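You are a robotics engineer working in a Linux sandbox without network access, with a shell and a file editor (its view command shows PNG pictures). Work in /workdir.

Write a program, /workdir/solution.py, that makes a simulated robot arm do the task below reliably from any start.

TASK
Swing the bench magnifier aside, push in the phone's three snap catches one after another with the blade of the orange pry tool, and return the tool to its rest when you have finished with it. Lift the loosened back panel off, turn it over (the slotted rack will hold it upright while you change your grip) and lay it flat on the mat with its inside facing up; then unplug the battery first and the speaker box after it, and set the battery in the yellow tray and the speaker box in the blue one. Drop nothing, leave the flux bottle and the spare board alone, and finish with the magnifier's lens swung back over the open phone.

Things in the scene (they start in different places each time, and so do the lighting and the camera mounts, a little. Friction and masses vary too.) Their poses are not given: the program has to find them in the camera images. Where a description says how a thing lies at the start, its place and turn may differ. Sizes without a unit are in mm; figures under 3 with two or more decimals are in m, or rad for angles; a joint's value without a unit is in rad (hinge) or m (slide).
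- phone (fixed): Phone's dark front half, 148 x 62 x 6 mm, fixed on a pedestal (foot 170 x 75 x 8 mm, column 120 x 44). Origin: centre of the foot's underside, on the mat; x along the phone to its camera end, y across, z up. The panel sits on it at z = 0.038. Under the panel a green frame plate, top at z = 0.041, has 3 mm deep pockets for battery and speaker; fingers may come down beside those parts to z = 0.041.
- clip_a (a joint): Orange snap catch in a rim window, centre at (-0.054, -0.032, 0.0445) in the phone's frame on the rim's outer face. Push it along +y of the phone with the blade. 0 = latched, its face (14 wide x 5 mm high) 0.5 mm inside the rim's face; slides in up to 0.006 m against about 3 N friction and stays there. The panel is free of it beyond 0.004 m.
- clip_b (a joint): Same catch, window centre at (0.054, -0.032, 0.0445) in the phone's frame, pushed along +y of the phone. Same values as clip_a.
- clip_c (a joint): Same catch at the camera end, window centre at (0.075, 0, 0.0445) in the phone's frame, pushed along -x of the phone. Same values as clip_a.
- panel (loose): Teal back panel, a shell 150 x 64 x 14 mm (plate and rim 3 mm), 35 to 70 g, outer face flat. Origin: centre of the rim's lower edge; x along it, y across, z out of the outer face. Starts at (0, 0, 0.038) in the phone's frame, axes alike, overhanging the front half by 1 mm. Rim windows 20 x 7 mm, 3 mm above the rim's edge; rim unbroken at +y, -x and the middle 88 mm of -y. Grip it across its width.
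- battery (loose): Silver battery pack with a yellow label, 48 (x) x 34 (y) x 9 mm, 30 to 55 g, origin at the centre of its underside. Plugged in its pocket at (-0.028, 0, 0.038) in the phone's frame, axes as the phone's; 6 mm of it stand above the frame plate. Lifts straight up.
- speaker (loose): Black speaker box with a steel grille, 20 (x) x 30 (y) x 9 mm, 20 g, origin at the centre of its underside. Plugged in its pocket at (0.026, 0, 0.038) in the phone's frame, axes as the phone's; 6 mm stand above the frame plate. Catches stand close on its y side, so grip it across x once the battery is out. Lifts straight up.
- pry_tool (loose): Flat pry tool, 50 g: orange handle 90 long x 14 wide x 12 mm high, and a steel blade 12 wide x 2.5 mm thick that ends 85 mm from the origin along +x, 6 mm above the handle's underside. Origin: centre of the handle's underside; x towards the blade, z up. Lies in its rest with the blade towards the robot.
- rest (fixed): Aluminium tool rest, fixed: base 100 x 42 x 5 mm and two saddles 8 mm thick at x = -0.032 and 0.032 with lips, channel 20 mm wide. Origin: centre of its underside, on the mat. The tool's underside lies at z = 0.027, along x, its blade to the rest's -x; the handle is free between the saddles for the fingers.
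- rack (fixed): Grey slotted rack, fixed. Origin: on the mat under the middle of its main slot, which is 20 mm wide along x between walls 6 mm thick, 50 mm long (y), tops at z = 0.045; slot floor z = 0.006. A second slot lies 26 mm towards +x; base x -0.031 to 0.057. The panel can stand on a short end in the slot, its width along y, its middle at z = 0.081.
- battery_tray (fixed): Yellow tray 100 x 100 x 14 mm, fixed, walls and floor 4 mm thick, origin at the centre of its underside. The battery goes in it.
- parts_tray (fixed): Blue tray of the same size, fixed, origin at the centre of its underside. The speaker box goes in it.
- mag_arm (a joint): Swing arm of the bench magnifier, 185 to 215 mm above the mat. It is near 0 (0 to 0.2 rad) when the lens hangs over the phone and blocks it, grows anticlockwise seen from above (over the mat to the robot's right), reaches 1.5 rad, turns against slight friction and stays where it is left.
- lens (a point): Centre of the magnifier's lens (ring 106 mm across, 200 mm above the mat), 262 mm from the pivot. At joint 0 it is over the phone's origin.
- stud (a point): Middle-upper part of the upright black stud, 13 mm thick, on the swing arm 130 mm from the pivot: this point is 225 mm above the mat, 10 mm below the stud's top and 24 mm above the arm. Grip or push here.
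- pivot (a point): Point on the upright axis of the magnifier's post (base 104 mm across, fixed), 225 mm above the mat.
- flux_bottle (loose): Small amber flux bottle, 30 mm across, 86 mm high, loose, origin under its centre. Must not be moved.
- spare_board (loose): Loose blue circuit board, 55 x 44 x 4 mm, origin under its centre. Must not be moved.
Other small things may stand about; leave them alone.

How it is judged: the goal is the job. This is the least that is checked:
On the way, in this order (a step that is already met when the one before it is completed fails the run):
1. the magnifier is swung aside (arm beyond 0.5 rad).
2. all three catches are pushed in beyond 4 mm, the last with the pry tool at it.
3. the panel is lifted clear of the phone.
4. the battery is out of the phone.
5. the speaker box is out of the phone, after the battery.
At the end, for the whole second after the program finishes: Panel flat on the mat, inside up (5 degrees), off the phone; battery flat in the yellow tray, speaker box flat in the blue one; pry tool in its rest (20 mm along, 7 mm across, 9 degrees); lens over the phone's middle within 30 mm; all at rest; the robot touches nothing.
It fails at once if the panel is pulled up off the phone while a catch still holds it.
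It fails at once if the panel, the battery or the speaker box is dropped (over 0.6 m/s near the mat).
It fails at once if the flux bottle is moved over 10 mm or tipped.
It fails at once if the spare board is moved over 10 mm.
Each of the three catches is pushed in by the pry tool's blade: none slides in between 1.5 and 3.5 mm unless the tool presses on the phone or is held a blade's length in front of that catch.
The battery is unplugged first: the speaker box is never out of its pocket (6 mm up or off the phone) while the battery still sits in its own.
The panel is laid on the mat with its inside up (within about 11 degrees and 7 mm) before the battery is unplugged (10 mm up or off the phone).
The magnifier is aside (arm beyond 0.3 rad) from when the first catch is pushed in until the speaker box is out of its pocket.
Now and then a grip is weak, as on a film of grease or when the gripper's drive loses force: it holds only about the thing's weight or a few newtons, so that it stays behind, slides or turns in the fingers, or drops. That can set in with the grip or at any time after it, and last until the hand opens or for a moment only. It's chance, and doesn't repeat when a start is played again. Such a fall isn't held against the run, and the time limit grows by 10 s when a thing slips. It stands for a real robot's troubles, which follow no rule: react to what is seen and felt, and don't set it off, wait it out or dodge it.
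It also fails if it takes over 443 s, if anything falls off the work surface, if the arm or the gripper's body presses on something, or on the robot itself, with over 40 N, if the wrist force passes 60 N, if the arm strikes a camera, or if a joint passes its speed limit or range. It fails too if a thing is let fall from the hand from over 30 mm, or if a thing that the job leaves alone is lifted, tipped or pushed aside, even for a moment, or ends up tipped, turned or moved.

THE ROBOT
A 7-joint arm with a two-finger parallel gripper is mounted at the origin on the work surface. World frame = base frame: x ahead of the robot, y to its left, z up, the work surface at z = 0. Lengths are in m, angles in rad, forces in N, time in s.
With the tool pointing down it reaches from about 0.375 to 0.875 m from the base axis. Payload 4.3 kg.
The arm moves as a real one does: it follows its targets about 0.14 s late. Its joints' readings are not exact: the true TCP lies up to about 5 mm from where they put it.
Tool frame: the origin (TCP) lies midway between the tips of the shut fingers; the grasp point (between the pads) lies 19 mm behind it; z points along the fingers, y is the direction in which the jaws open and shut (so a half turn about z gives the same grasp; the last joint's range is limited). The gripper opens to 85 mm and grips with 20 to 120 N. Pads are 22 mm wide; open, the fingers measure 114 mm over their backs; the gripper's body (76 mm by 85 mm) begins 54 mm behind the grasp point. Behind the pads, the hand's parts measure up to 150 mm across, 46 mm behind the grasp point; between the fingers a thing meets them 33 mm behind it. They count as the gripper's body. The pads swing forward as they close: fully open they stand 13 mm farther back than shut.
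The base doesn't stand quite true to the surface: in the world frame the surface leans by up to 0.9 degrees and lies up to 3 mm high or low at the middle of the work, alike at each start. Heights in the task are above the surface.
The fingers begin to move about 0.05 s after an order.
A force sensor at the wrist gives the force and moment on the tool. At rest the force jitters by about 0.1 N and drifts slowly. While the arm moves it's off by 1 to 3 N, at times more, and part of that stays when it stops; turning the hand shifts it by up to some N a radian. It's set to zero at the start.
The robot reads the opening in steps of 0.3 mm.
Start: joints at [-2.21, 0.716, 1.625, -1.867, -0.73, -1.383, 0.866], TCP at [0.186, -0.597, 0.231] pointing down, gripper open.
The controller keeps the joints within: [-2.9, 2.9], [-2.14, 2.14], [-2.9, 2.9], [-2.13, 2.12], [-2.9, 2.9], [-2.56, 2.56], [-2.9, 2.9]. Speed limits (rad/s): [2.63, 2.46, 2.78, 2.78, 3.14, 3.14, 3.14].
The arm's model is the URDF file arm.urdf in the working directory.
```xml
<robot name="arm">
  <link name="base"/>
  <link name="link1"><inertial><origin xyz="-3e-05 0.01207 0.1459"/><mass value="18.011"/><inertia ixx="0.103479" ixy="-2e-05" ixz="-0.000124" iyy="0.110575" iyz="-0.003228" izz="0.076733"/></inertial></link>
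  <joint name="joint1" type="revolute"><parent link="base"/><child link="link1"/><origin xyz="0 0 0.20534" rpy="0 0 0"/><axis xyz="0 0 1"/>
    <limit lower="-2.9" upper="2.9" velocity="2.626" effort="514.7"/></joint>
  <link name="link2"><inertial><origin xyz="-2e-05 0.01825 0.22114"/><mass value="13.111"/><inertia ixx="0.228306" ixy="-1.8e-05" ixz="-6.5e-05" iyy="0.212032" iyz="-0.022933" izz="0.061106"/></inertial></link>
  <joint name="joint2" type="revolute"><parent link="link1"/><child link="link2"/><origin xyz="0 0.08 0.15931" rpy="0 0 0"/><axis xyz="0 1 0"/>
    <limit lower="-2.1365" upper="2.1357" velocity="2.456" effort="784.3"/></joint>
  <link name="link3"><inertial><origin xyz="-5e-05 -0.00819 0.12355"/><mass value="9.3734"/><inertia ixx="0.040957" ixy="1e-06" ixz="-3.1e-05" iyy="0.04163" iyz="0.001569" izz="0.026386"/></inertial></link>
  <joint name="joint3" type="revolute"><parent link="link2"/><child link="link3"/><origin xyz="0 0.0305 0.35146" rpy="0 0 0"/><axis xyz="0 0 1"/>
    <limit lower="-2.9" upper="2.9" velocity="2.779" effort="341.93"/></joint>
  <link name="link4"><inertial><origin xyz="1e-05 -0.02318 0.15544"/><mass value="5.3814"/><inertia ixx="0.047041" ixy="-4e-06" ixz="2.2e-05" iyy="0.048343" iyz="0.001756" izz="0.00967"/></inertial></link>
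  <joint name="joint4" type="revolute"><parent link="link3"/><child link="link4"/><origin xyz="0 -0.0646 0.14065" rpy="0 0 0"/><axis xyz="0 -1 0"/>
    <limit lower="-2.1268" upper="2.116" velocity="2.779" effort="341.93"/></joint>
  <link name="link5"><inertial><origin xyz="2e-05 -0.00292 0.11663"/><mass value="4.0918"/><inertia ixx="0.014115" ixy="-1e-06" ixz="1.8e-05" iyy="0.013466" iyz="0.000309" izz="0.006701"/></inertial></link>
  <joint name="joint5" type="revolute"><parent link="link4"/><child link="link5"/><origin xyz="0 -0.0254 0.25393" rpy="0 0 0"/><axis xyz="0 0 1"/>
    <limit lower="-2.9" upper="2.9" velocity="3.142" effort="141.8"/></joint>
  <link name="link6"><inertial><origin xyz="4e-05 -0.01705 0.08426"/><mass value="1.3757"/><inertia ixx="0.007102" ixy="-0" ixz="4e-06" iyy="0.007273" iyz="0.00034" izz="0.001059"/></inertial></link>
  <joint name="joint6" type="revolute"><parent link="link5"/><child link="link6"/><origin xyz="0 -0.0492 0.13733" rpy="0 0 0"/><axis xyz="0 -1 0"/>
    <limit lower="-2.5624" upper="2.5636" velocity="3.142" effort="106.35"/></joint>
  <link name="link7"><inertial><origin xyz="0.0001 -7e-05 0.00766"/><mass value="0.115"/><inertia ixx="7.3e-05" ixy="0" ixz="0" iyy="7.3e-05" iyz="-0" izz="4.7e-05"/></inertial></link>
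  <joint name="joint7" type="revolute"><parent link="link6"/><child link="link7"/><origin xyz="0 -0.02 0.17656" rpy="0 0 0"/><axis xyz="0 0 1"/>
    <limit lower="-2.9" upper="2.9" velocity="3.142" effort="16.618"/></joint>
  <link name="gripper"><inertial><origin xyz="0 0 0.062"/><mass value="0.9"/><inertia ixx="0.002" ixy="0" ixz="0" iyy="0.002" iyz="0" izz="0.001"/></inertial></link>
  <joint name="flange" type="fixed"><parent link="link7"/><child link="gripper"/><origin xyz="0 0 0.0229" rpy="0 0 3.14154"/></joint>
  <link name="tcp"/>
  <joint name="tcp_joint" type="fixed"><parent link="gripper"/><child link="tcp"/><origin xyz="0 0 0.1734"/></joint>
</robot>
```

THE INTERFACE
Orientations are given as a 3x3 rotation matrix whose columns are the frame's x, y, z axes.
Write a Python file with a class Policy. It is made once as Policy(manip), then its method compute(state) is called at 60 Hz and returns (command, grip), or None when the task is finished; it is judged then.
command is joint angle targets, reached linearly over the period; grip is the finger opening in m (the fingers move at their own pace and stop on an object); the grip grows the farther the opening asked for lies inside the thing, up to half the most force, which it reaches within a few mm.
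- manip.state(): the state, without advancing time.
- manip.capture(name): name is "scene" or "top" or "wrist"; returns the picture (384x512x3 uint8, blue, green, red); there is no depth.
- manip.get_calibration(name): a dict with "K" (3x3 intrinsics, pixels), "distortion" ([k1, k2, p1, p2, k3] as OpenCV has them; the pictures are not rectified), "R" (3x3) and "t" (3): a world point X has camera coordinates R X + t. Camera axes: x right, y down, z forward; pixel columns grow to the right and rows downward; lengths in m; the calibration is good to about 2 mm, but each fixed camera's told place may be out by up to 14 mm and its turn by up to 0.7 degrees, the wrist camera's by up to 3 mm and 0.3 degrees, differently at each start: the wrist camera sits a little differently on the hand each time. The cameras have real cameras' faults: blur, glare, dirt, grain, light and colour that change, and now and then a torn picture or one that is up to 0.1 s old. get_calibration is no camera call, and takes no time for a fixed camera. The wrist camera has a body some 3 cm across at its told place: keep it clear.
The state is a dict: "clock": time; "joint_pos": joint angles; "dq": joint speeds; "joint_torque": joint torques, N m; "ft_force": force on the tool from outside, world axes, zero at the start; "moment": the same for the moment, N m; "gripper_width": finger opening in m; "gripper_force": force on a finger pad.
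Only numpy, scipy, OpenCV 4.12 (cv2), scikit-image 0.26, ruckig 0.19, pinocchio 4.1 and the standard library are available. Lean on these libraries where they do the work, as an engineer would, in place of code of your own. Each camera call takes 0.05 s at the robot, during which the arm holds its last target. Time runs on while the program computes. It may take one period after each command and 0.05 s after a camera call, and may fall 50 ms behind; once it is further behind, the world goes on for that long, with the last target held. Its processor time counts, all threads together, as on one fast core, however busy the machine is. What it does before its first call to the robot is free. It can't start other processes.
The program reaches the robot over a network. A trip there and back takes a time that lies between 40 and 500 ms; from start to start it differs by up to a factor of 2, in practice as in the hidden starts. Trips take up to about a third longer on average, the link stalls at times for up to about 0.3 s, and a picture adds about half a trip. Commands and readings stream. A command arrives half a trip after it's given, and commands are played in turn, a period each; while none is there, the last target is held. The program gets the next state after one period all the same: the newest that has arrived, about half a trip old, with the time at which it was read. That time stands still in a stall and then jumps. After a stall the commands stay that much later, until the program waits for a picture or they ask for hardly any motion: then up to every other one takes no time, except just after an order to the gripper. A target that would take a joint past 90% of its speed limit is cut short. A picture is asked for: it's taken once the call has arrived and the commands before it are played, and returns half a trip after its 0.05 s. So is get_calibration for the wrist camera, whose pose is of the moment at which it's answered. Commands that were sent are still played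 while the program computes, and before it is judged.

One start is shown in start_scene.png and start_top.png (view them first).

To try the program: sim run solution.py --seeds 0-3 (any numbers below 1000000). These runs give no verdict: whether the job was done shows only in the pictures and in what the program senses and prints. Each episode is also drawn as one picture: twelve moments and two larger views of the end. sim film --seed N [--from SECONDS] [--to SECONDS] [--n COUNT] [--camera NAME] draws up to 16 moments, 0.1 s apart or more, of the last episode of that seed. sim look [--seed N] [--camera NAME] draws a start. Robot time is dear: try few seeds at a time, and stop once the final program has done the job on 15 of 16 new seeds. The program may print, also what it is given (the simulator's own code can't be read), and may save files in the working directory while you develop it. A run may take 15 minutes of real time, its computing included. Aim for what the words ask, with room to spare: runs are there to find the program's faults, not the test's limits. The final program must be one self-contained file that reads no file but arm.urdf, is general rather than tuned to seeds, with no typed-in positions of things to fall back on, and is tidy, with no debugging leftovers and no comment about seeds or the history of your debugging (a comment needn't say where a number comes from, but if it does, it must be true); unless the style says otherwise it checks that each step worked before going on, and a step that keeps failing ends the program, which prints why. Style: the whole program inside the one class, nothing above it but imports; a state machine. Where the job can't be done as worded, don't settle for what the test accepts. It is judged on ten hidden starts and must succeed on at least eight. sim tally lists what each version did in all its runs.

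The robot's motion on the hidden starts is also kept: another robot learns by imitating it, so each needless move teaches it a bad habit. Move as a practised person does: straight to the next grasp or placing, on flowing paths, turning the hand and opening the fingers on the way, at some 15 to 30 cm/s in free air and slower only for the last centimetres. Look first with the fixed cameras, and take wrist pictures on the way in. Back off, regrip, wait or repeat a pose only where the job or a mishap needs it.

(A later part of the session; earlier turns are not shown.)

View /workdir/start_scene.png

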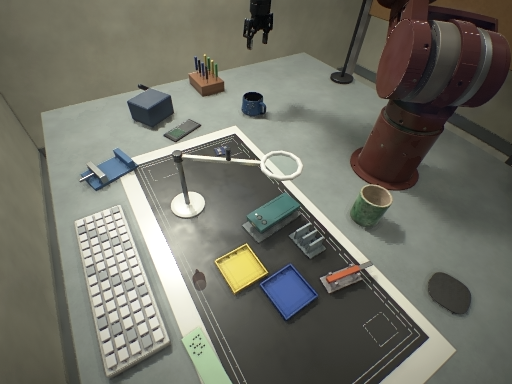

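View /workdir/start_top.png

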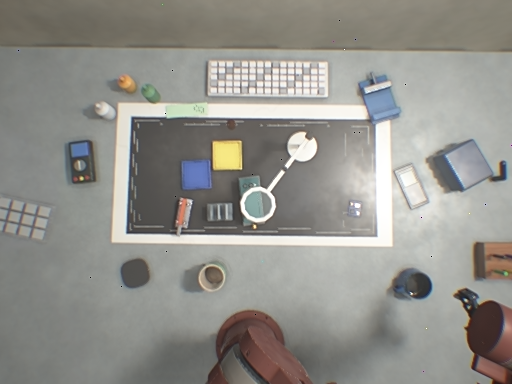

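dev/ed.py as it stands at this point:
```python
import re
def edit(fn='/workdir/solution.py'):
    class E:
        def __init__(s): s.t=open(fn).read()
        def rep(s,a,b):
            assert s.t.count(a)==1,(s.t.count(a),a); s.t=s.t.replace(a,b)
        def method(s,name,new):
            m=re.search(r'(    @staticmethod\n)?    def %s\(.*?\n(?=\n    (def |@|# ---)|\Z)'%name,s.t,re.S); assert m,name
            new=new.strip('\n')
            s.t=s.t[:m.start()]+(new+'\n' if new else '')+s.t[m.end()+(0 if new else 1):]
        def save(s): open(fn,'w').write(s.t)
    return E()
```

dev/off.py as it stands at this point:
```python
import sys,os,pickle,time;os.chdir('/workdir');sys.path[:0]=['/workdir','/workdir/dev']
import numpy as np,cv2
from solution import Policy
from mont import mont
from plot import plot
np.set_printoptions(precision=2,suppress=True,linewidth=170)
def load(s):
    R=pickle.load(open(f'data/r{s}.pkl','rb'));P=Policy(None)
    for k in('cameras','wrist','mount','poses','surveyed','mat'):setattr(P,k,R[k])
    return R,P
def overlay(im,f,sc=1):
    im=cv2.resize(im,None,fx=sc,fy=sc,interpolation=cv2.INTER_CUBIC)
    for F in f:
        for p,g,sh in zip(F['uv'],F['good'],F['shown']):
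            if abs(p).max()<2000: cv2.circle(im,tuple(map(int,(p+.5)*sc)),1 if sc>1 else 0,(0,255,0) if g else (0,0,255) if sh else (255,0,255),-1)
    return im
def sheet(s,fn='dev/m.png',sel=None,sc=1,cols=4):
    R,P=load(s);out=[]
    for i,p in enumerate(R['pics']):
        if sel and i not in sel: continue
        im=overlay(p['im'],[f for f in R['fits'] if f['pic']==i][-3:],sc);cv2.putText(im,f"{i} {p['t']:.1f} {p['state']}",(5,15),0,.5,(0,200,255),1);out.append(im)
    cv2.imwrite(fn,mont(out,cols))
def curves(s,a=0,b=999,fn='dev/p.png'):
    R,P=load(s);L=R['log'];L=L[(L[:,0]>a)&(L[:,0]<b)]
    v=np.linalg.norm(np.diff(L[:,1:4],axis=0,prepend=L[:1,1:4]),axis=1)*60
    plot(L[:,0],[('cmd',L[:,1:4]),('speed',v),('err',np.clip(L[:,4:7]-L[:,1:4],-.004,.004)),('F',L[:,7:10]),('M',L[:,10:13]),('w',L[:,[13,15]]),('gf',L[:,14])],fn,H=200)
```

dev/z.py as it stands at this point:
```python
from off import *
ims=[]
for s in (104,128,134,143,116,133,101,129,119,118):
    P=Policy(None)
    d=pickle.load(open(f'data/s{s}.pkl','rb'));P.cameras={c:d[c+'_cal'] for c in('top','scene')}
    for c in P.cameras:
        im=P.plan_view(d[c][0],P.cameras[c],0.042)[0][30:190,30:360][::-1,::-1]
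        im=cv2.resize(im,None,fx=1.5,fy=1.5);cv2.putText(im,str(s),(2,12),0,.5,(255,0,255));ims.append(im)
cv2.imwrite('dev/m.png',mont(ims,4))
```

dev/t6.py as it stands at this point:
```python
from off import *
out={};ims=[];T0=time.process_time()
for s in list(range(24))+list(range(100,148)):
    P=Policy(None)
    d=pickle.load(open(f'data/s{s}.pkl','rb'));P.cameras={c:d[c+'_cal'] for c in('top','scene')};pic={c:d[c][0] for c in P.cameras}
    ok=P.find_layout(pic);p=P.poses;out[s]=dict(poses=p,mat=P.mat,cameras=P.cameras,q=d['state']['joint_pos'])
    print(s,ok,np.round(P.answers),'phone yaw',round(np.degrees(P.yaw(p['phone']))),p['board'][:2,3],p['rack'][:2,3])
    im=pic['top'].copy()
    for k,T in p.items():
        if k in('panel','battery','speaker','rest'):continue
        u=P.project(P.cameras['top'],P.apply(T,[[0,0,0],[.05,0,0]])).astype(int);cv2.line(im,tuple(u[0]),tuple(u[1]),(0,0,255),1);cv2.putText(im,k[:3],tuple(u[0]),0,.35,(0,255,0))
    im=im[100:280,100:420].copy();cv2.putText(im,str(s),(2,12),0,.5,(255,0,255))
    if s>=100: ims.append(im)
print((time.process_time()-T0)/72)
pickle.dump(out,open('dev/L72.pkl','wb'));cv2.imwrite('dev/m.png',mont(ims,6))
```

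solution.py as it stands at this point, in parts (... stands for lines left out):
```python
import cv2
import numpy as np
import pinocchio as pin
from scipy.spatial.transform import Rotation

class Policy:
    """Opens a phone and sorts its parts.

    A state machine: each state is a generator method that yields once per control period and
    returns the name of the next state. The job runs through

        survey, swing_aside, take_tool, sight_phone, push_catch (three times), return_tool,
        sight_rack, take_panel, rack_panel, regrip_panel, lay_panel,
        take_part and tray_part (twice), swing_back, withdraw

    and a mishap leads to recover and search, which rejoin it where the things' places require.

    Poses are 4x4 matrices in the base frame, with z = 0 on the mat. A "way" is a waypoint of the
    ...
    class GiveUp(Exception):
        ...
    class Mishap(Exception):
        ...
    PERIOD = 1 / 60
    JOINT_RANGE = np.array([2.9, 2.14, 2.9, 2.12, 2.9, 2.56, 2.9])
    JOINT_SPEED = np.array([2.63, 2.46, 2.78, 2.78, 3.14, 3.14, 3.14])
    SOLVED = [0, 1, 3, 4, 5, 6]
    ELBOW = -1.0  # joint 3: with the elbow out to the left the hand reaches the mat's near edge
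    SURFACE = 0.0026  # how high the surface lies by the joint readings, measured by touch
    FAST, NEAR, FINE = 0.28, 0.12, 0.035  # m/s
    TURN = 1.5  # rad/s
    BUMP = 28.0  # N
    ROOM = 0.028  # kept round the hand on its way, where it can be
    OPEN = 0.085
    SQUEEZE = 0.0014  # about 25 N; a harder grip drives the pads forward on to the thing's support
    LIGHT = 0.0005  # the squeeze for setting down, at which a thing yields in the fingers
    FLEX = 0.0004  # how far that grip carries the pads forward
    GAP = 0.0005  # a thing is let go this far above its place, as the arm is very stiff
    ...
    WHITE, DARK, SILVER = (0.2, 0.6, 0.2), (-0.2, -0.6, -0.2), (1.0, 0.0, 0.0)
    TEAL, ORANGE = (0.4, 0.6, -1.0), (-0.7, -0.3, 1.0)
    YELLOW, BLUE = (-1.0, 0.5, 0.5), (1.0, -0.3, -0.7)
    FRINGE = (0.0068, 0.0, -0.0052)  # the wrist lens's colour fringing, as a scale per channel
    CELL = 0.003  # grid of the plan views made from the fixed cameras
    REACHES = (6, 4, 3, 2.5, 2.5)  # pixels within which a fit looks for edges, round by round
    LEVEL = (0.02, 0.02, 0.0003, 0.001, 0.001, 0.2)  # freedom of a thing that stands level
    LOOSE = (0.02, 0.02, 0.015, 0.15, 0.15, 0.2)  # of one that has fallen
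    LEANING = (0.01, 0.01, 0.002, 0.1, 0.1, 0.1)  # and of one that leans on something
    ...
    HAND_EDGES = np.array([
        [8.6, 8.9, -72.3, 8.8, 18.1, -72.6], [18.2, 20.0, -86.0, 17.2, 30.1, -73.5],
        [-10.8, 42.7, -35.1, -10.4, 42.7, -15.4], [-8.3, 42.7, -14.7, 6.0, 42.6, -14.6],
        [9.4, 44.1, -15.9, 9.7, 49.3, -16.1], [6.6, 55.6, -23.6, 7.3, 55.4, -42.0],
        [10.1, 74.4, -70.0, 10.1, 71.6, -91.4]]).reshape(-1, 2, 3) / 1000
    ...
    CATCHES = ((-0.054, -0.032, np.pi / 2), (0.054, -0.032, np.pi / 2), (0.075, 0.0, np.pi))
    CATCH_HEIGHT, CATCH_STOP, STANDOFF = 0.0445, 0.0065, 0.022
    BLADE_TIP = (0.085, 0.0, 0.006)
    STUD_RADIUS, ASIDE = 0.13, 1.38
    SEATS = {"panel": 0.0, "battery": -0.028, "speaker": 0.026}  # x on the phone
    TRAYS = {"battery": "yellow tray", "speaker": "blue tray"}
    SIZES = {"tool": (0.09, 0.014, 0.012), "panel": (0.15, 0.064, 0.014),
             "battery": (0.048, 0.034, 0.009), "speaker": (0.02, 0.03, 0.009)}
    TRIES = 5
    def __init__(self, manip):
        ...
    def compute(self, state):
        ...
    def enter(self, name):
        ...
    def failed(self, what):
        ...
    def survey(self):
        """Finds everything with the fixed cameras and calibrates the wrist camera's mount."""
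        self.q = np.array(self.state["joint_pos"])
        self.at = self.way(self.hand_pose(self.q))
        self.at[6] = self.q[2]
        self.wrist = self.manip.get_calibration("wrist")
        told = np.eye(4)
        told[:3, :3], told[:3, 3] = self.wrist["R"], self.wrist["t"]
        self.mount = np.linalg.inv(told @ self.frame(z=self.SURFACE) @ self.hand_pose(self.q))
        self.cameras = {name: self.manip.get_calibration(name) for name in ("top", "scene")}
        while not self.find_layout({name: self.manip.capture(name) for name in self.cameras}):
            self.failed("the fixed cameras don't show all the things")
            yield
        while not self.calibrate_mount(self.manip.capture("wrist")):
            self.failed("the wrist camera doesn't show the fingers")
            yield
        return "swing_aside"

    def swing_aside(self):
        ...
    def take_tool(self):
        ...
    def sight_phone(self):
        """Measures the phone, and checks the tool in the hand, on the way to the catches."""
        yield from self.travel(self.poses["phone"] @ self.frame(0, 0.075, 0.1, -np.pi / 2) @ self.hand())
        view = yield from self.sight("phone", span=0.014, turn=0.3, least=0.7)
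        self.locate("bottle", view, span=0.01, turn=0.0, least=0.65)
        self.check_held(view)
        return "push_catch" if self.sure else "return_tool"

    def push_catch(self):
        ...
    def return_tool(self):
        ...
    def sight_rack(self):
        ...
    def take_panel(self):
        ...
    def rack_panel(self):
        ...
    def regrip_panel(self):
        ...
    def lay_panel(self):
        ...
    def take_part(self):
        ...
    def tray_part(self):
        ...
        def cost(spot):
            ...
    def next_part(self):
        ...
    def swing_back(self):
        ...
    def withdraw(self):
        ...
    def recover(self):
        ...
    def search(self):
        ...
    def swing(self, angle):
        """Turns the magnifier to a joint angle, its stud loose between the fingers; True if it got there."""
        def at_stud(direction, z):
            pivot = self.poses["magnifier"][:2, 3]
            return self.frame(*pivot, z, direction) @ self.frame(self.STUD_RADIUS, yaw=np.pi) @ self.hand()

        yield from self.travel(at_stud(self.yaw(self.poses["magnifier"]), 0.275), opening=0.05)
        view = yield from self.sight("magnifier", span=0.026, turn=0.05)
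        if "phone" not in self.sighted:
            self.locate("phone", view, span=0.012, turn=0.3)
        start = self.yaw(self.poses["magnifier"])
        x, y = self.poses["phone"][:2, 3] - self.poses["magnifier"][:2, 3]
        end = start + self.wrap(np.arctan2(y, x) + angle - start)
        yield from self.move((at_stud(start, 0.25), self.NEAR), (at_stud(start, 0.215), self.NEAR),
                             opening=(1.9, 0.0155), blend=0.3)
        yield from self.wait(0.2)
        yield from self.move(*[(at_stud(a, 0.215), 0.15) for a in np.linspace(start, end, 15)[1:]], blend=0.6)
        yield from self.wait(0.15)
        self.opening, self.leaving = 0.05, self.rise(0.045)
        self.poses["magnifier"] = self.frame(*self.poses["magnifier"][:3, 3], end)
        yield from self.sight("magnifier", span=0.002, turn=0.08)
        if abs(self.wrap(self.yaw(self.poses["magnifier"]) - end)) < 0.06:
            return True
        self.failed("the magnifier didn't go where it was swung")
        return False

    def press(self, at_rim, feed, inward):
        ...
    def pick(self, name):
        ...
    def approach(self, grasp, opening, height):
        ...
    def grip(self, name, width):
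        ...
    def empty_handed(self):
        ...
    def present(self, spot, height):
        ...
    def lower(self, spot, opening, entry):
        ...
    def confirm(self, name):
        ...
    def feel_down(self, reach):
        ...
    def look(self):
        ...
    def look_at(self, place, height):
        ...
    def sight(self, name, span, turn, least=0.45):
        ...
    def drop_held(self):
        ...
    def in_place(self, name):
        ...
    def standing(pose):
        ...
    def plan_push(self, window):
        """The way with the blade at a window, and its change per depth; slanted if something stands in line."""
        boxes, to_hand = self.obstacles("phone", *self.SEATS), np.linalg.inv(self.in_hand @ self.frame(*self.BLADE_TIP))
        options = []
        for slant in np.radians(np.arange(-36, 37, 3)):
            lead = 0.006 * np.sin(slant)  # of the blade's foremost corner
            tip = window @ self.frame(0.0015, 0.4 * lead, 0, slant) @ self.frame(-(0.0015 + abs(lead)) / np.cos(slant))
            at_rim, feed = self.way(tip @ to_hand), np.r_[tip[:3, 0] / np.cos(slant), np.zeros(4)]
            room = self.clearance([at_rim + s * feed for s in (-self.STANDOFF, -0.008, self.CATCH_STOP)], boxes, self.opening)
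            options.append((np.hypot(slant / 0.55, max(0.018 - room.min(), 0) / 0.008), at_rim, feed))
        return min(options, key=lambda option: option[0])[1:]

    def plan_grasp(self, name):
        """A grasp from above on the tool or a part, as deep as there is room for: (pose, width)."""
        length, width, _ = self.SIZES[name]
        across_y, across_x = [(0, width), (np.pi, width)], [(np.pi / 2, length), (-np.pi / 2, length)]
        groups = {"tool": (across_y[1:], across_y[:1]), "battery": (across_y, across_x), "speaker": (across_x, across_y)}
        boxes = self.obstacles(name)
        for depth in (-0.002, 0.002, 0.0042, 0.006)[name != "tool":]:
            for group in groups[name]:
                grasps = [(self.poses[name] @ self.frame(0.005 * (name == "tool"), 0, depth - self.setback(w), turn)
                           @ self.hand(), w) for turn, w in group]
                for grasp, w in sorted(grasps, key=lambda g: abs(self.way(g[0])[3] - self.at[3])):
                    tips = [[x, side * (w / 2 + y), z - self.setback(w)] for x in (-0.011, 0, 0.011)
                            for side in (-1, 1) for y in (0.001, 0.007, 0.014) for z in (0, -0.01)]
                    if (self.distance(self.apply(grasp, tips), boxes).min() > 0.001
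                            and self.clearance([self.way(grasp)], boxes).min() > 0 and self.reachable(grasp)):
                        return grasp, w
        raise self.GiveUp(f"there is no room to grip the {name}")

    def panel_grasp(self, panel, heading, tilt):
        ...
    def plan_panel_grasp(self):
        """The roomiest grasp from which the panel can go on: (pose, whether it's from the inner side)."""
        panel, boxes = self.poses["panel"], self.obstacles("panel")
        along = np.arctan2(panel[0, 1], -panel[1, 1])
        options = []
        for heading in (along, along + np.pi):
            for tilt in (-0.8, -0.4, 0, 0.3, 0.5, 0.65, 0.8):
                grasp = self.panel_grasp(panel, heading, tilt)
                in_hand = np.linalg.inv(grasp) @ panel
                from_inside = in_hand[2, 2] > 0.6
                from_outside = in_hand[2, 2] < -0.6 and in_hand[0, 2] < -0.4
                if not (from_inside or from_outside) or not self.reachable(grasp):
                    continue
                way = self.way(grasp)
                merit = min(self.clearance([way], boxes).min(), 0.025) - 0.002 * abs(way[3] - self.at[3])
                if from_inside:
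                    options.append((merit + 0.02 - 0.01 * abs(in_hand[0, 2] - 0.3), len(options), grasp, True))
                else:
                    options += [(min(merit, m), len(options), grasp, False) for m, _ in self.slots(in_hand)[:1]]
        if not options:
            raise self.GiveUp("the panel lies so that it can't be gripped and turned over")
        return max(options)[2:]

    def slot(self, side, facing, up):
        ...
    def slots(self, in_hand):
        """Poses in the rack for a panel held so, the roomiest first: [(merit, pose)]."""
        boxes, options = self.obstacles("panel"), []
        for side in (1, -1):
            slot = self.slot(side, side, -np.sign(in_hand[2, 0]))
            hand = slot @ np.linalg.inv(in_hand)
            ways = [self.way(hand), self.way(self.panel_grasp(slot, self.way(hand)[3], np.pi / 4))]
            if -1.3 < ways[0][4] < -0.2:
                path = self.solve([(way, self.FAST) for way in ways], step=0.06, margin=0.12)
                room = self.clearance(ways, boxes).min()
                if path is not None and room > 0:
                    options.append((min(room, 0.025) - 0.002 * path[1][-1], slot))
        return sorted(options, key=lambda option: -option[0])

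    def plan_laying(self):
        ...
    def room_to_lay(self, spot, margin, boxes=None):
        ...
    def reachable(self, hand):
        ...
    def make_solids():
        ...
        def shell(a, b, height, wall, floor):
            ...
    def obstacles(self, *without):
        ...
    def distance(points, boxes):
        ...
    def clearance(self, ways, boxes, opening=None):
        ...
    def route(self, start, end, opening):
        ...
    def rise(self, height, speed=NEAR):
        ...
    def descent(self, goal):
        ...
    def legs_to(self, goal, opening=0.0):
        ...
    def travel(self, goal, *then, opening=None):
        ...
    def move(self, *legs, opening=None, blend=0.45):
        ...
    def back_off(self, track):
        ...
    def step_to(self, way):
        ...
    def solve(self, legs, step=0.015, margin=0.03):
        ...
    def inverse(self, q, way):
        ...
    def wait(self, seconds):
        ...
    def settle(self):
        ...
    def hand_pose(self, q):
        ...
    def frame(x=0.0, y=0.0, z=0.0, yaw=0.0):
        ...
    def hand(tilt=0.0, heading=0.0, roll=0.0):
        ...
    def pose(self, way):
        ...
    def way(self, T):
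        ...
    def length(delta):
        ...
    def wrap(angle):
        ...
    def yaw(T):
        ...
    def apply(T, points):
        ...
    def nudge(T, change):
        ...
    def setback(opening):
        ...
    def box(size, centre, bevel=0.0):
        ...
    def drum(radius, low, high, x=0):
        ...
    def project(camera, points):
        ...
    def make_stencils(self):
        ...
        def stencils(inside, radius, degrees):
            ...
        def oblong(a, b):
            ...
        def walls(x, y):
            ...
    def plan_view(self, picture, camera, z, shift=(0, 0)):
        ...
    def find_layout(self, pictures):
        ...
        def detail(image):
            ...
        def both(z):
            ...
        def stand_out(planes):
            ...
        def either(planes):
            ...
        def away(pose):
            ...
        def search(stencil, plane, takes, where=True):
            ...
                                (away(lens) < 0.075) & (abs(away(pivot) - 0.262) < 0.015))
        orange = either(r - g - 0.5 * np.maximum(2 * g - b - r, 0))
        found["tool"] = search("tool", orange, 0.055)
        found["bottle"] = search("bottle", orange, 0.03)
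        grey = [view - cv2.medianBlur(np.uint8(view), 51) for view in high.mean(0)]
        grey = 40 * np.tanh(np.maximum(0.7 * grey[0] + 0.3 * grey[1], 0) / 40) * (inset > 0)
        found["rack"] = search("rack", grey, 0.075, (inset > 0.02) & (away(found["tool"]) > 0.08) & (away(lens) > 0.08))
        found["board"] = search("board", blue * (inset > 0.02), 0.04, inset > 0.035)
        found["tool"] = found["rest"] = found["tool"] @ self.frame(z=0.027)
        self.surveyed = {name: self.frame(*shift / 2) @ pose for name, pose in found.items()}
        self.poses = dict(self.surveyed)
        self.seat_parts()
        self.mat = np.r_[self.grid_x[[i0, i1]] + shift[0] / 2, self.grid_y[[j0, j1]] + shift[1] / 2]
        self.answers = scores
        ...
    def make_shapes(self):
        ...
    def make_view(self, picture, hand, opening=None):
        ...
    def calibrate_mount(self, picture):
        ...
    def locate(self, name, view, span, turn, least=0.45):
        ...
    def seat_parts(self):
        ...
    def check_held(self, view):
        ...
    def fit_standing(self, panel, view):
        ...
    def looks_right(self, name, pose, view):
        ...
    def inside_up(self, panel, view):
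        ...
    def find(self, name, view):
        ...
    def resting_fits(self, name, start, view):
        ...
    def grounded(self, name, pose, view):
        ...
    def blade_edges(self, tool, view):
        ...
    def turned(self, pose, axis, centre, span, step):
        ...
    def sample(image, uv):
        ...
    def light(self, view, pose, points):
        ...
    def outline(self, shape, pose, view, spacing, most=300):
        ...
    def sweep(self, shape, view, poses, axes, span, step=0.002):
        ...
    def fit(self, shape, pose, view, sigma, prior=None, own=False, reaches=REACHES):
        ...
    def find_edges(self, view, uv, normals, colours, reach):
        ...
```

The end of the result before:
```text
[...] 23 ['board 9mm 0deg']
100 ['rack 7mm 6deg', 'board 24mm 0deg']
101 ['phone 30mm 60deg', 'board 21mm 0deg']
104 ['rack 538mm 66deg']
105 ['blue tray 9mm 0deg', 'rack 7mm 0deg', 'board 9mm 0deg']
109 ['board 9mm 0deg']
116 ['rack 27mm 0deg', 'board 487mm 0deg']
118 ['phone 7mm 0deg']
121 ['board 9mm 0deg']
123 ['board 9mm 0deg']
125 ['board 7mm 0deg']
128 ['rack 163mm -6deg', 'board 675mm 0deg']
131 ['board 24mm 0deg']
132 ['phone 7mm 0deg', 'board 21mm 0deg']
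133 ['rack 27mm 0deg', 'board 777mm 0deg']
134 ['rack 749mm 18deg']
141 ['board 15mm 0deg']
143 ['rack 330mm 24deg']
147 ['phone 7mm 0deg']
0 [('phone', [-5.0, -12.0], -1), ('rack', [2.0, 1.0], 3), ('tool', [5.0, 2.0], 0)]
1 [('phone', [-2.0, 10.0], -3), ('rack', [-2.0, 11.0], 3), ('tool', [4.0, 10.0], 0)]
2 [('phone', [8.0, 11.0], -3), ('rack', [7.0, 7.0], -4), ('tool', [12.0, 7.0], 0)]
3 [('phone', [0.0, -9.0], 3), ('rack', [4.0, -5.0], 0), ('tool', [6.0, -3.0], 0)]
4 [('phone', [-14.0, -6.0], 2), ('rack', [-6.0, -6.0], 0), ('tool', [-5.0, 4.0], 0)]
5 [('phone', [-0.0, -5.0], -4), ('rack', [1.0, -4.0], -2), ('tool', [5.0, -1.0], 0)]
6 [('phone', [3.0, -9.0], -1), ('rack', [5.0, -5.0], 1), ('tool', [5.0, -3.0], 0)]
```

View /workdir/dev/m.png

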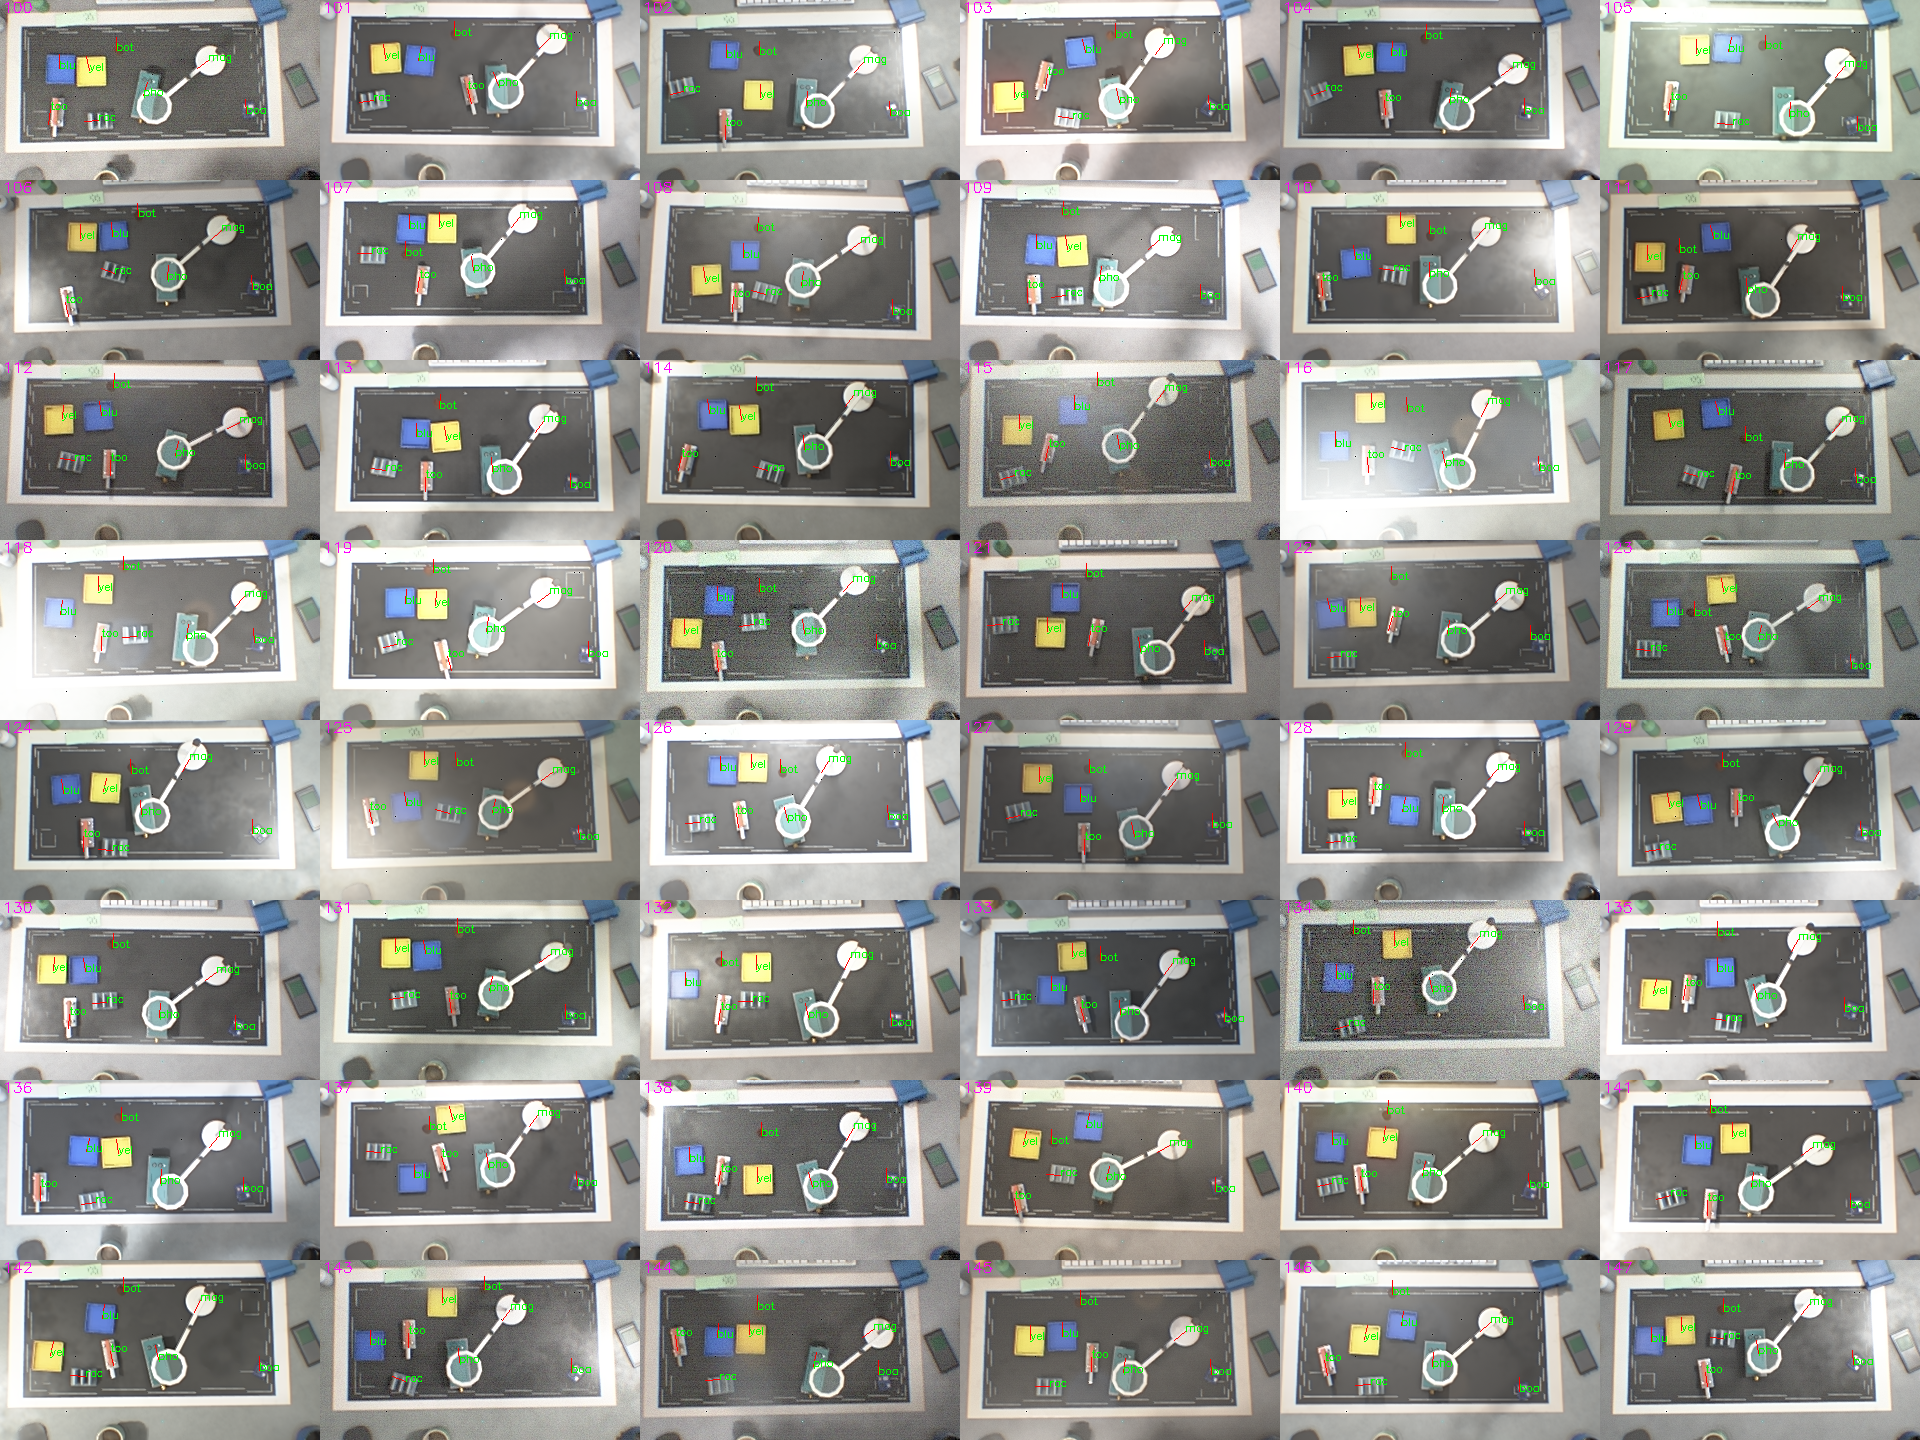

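```bash
cd /workdir/dev && python - <<'E'
from ed import edit
e=edit()
e.rep('''0.04, inset > 0.035)''','''0.04, (inset > 0.035) & (away(found["phone"]) > 0.125))''')
e.rep('self.locate("phone", view, span=0.012, turn=0.3)','self.locate("phone", view, span=0.02, turn=0.45)')
e.rep('self.sight("phone", span=0.014, turn=0.3, least=0.7)','self.sight("phone", span=0.02, turn=0.45, least=0.7)')
e.save()
E
python t6.py | awk '$1==11||$1==101||NF==1'
cat > kin2.py <<'E'
"""Kinematic dry run of the whole job on surveyed layouts (perception stubbed)."""
from off import *
import multiprocessing as mp
A=pickle.load(open('dev/L72.pkl','rb'))
class K(Policy):
    def survey(s):
        s.q=np.array(s.state['joint_pos']);s.at=s.way(s.hand_pose(s.q));s.at[6]=s.q[2]
        s.poses=dict(s.L['poses']);s.surveyed=dict(s.poses);s.mat=s.L['mat'];s.cameras=s.L['cameras'];yield
        return 'swing_aside'
    def look(s):
        yield from s.settle();return None
    def locate(s,*a,**k):return True
    def check_held(s,v):pass
    def confirm(s,n):
        yield from s.settle();return True
    def fit_standing(s,p,v):return p,1
    def press(s,a,f,i):
        for d in np.linspace(-.003,.0065,60):yield from s.step_to(a+d*f)
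        return .0065
    def plan_push(s,w):
        r=super().plan_push(w);s.slant=round(np.degrees(s.wrap(np.arctan2(r[1][1],r[1][0])-s.yaw(w))));return r
    def grip(s,n,w):
        s.state['gripper_force']=25;s.f=25
        yield from super().grip(n,w)
def run(seed):
    P=K(None);P.L=A[seed];P.f=0;q=np.array(P.L['q']);hist=[q]*5;f=q.copy();t=0;worst={};slow=0;zmax=0
    while True:
        st=dict(clock=t,joint_pos=f.copy(),dq=(hist[-5]-f)/.08,ft_force=np.zeros(3),gripper_force=25,gripper_width=P.opening+.0005)
        c=time.process_time();r=P.compute(st);slow=max(slow,time.process_time()-c)
        if r is None:break
        t+=1/60;hist.append(r[0]);f=f+(hist[-5]-f)*(1/60/.08)
        if int(t*60)%3==0:
            w=P.way(P.hand_pose(f));fast=np.linalg.norm((P.hand_pose(hist[-5])-P.hand_pose(f))[:3,3])/.08>.1
            for n in P.poses:
                if n==P.held or(n=='magnifier' and P.state_name.startswith(('swing','with'))):continue
                if n!='bottle' and not fast: continue
                b=P.obstacles(*[m for m in P.poses if m!=n]);b=(b[0][:-5],b[1][:-5])
                d=P.clearance([w],b,P.opening)[0]*1e3
                if d<worst.get(n,(99,))[0]:worst[n]=(round(d),P.state_name)
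    return seed,P.state_name,round(t),round(slow,2),getattr(P,'slant',None),{k:v for k,v in worst.items() if v[0]<(16 if k in('bottle','magnifier') else 3)}
if __name__=='__main__':
    with mp.Pool(4) as p:
        for r in p.imap(run,list(map(int,sys.argv[1:])) or list(A)):print(*r,flush=True)
E
OMP_NUM_THREADS=1 OPENBLAS_NUM_THREADS=1 python kin2.py
```

```text
11 True [61. 52. 60. 35. 15. 24. 18. 21.  7.] phone yaw -15 [ 0.47 -0.36] [0.46 0.04]
101 True [73. 70. 93. 80. 13. 31. 20. 18.  9.] phone yaw 20 [ 0.48 -0.37] [0.49 0.34]
1.168104048513889
0 done 55 0.08 0 {'magnifier': (14, 'push_catch')}
1 done 58 0.08 0 {}
2 done 57 0.08 0 {}
3 done 57 0.17 0 {}
4 done 56 0.07 0 {}
5 done 55 0.2 0 {}
6 done 58 0.07 0 {'bottle': (12, 'tray_part')}
7 done 56 0.1 -36 {'bottle': (10, 'push_catch')}
8 done 56 0.1 0 {}
9 done 58 0.05 0 {}
10 done 57 0.08 0 {'magnifier': (15, 'push_catch')}
11 done 55 0.09 0 {'magnifier': (14, 'push_catch')}
12 done 55 0.08 0 {'magnifier': (15, 'push_catch')}
13 done 56 0.07 0 {}
14 done 57 0.09 0 {}
15 done 57 0.29 0 {'magnifier': (14, 'push_catch')}
16 done 58 0.08 0 {'magnifier': (14, 'push_catch')}
17 done 58 0.08 0 {}
18 done 56 0.12 36 {'magnifier': (14, 'push_catch'), 'bottle': (5, 'take_panel')}
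19 done 57 0.06 0 {}
20 done 58 0.05 0 {}
21 done 58 0.1 0 {}
22 done 56 0.06 0 {}
23 done 57 0.07 0 {'magnifier': (14, 'push_catch')}
100 done 56 0.08 0 {}
101 done 57 0.06 0 {}
102 done 58 0.12 0 {}
103 done 55 0.13 6 {}
104 done 57 0.12 0 {'magnifier': (15, 'push_catch')}
105 done 58 0.03 0 {}
106 done 58 0.12 0 {}
107 done 55 0.05 0 {'bottle': (13, 'lay_panel')}
108 done 55 0.07 0 {}
109 done 55 0.07 0 {}
110 done 56 0.06 -36 {'bottle': (6, 'return_tool')}
111 done 56 0.11 0 {}
112 done 57 0.09 0 {}
113 done 56 0.08 0 {'magnifier': (15, 'push_catch')}
114 done 58 0.05 0 {}
115 done 56 0.07 -3 {}
116 done 56 0.1 0 {}
117 done 57 0.06 0 {}
118 done 57 0.04 0 {}
119 done 56 0.11 0 {}
120 done 58 0.14 0 {}
121 done 57 0.04 0 {}
122 done 58 0.08 0 {}
123 done 56 0.04 0 {}
124 done 55 0.06 -36 {'bottle': (15, 'return_tool')}
125 done 59 0.12 0 {}
126 done 55 0.17 36 {'bottle': (13, 'return_tool')}
127 done 57 0.04 0 {}
128 done 56 0.07 0 {'magnifier': (14, 'push_catch')}
129 done 56 0.05 0 {'magnifier': (15, 'push_catch')}
130 done 57 0.06 0 {}
131 done 56 0.1 0 {'magnifier': (13, 'push_catch')}
132 done 56 0.09 0 {}
133 done 56 0.06 3 {}
134 done 57 0.12 0 {}
135 done 55 0.07 0 {}
136 done 57 0.09 0 {}
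137 done 56 0.13 0 {'bottle': (14, 'take_part')}
138 done 57 0.08 0 {'magnifier': (14, 'push_catch')}
139 done 56 0.1 0 {'bottle': (15, 'tray_part')}
140 done 56 0.09 0 {}
141 done 55 0.05 0 {'magnifier': (15, 'push_catch')}
142 done 55 0.05 0 {'magnifier': (15, 'push_catch')}
143 take_panel 25 0.05 0 {}
144 done 58 0.04 0 {'magnifier': (14, 'push_catch')}
145 done 55 0.13 0 {}
146 done 56 0.08 0 {}
147 done 56 0.12 0 {}
Stopped in state take_panel: the panel lies so that it can't be gripped and turned over
```

```bash
cd /workdir/dev && python - <<'E'
from ed import edit
e=edit()
e.method('clearance','''
    def clearance(self, ways, boxes, opening, pads=True):
        """For each way, the room round the wrist and the hand; round the pads and their load too, unless told not."""
        y, back = opening / 2, self.setback(opening)
        half = [(0.02, 0.022, -0.091, 0.022), (-0.02, 0.022, -0.091, 0.022), (0, y / 2 + 0.005, -0.068 - back / 2, 0.021),
                (0, y + 0.021, -0.053 - back, 0.013), (0, y / 2 + 0.037, -0.072 - 1.4 * back, 0.014),
                (0, 0.054, -0.092 - 1.7 * back, 0.014)]
        half += [(0, y + 0.002, -0.009 - back, 0.011), (0, y + 0.005, -0.028 - back, 0.012)] * pads
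        balls = half + [(x, -y, z, radius) for x, y, z, radius in half]
        balls += [(0, 0, -0.135, 0.045), (0, 0, -0.2, 0.045), (0, 0, -0.27, 0.05), (0, 0, -0.373, 0.115),
                  (0.084, 0.008, -0.143, 0.022)]
        if self.held and pads:
            a, b, c = np.divide(self.SIZES[self.held], 2)
            ahead = self.BLADE_TIP[0] if self.held == "tool" else a
            balls += [(*self.apply(self.in_hand, [x, y, c]), c + 0.001) for x in np.linspace(c - a, ahead - c, 8)
                      for y in np.linspace(c - b, b - c, 1 + int(b / 0.012))]
        balls, ways = np.array(balls), np.array(ways)
        turns = Rotation.from_euler("ZYX", ways[:, 3:6] + [0, 0, np.pi]).as_matrix()
        points = np.einsum("nij,pj->npi", turns, balls[:, :3]) + ways[:, None, :3]
        return (self.distance(points, boxes) - balls[:, 3]).min(1)
''')
e.rep('self.clearance([self.way(grasp)], boxes).min() > 0 and','self.clearance([self.way(grasp)], boxes, w + 0.012, pads=False)[0] > 0 and')
e.rep('min(self.clearance([way], boxes).min(), 0.025)','min(self.clearance([way], boxes, self.OPEN, pads=False)[0], 0.025)')
e.rep('room = self.clearance(ways, boxes).min()','room = self.clearance(ways, boxes, self.OPEN, pads=False).min()')
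e.rep('max(0.018 - room.min(), 0) / 0.008','max(0.016 - room.min(), 0) / 0.007')
e.save()
E
export OMP_NUM_THREADS=1 OPENBLAS_NUM_THREADS=1; python kin2.py 7 18 110 124 126 103 0 143 6; cat > z.py <<'E'
from kin2 import *
for seed in(143,18):
    P=K(None);P.L=A[seed];P.state=dict(joint_pos=P.L['q']);next(P.steps)
    for k,v in P.poses.items():print(k,v[:2,3],round(np.degrees(P.yaw(v))))
    P.poses['magnifier']=P.poses['magnifier']@P.frame(yaw=1.3)
    P.at=P.way(P.frame(*P.poses['rack'][:2,3],.11)@P.frame(-.05)@P.hand());P.q=P.solve([(P.at,1)])[0][-1][:7] if 0 else P.q
    a=P.at;P.at=P.way(P.hand_pose(P.q));P.at[6]=P.q[2];P.q=P.solve([(a,1)])[0][-1][:7];P.at=a
    panel=P.poses['panel'];along=np.arctan2(panel[0,1],-panel[1,1]);boxes=P.obstacles('panel')
    for h in(along,along+np.pi):
      for tilt in(.3,.5,.65,.8):
        g=P.panel_grasp(panel,h,tilt);ih=np.linalg.inv(g)@panel
        print(round(h,2),tilt,P.reachable(g),P.clearance([P.way(g)],boxes,.085,False)*1e3,ih[2,2].round(2),ih[0,2].round(2),[round(m,3) for m,_ in P.slots(ih)])
        for side in(1,-1):
            slot=P.slot(side,side,-np.sign(ih[2,0]));hand=slot@np.linalg.inv(ih);ways=[P.way(hand),P.way(P.panel_grasp(slot,P.way(hand)[3],np.pi/4))]
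            print('     ',side,ways[0][3:5],P.clearance(ways,boxes,.085,False)*1e3,[P.solve([(w,1) for w in ways[:k]],step=.06,margin=m) is not None for k in(1,2) for m in(.12,.03)])
E
python z.py
```

```text
7 done 56 0.11 -30 {'magnifier': (15, 'push_catch'), 'bottle': (12, 'return_tool')}
18 done 56 0.09 33 {'magnifier': (14, 'push_catch'), 'bottle': (5, 'take_panel')}
110 done 56 0.08 -36 {'bottle': (4, 'return_tool')}
124 done 55 0.11 -30 {'bottle': (15, 'return_tool')}
126 done 55 0.26 30 {'bottle': (15, 'return_tool')}
103 done 56 0.13 6 {'magnifier': (15, 'push_catch')}
0 done 55 0.08 0 {'magnifier': (14, 'push_catch')}
143 take_panel 25 0.08 0 {'magnifier': (15, 'push_catch')}
6 done 58 0.07 0 {}
Stopped in state take_panel: the panel lies so that it can't be gripped and turned over
yellow tray [0.71 0.11] 0
blue tray [0.57 0.37] 0
magnifier [ 0.68 -0.13] 142
phone [0.5  0.05] 5
tool [0.6  0.23] 180
bottle [ 0.76 -0.04] 0
rack [0.43 0.24] 69
board [ 0.45 -0.34] 0
rest [0.6  0.23] 180
panel [0.5  0.05] 5
battery [0.47 0.05] 5
speaker [0.52 0.05] 5
Traceback (most recent call last):
  File "/workdir/dev/z.py", line 7, in <module>
    a=P.at;P.at=P.way(P.hand_pose(P.q));P.at[6]=P.q[2];P.q=P.solve([(a,1)])[0][-1][:7];P.at=a
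                                                           ~~~~~~~~~~~~~~~~^^^
TypeError: 'NoneType' object is not subscriptable
```

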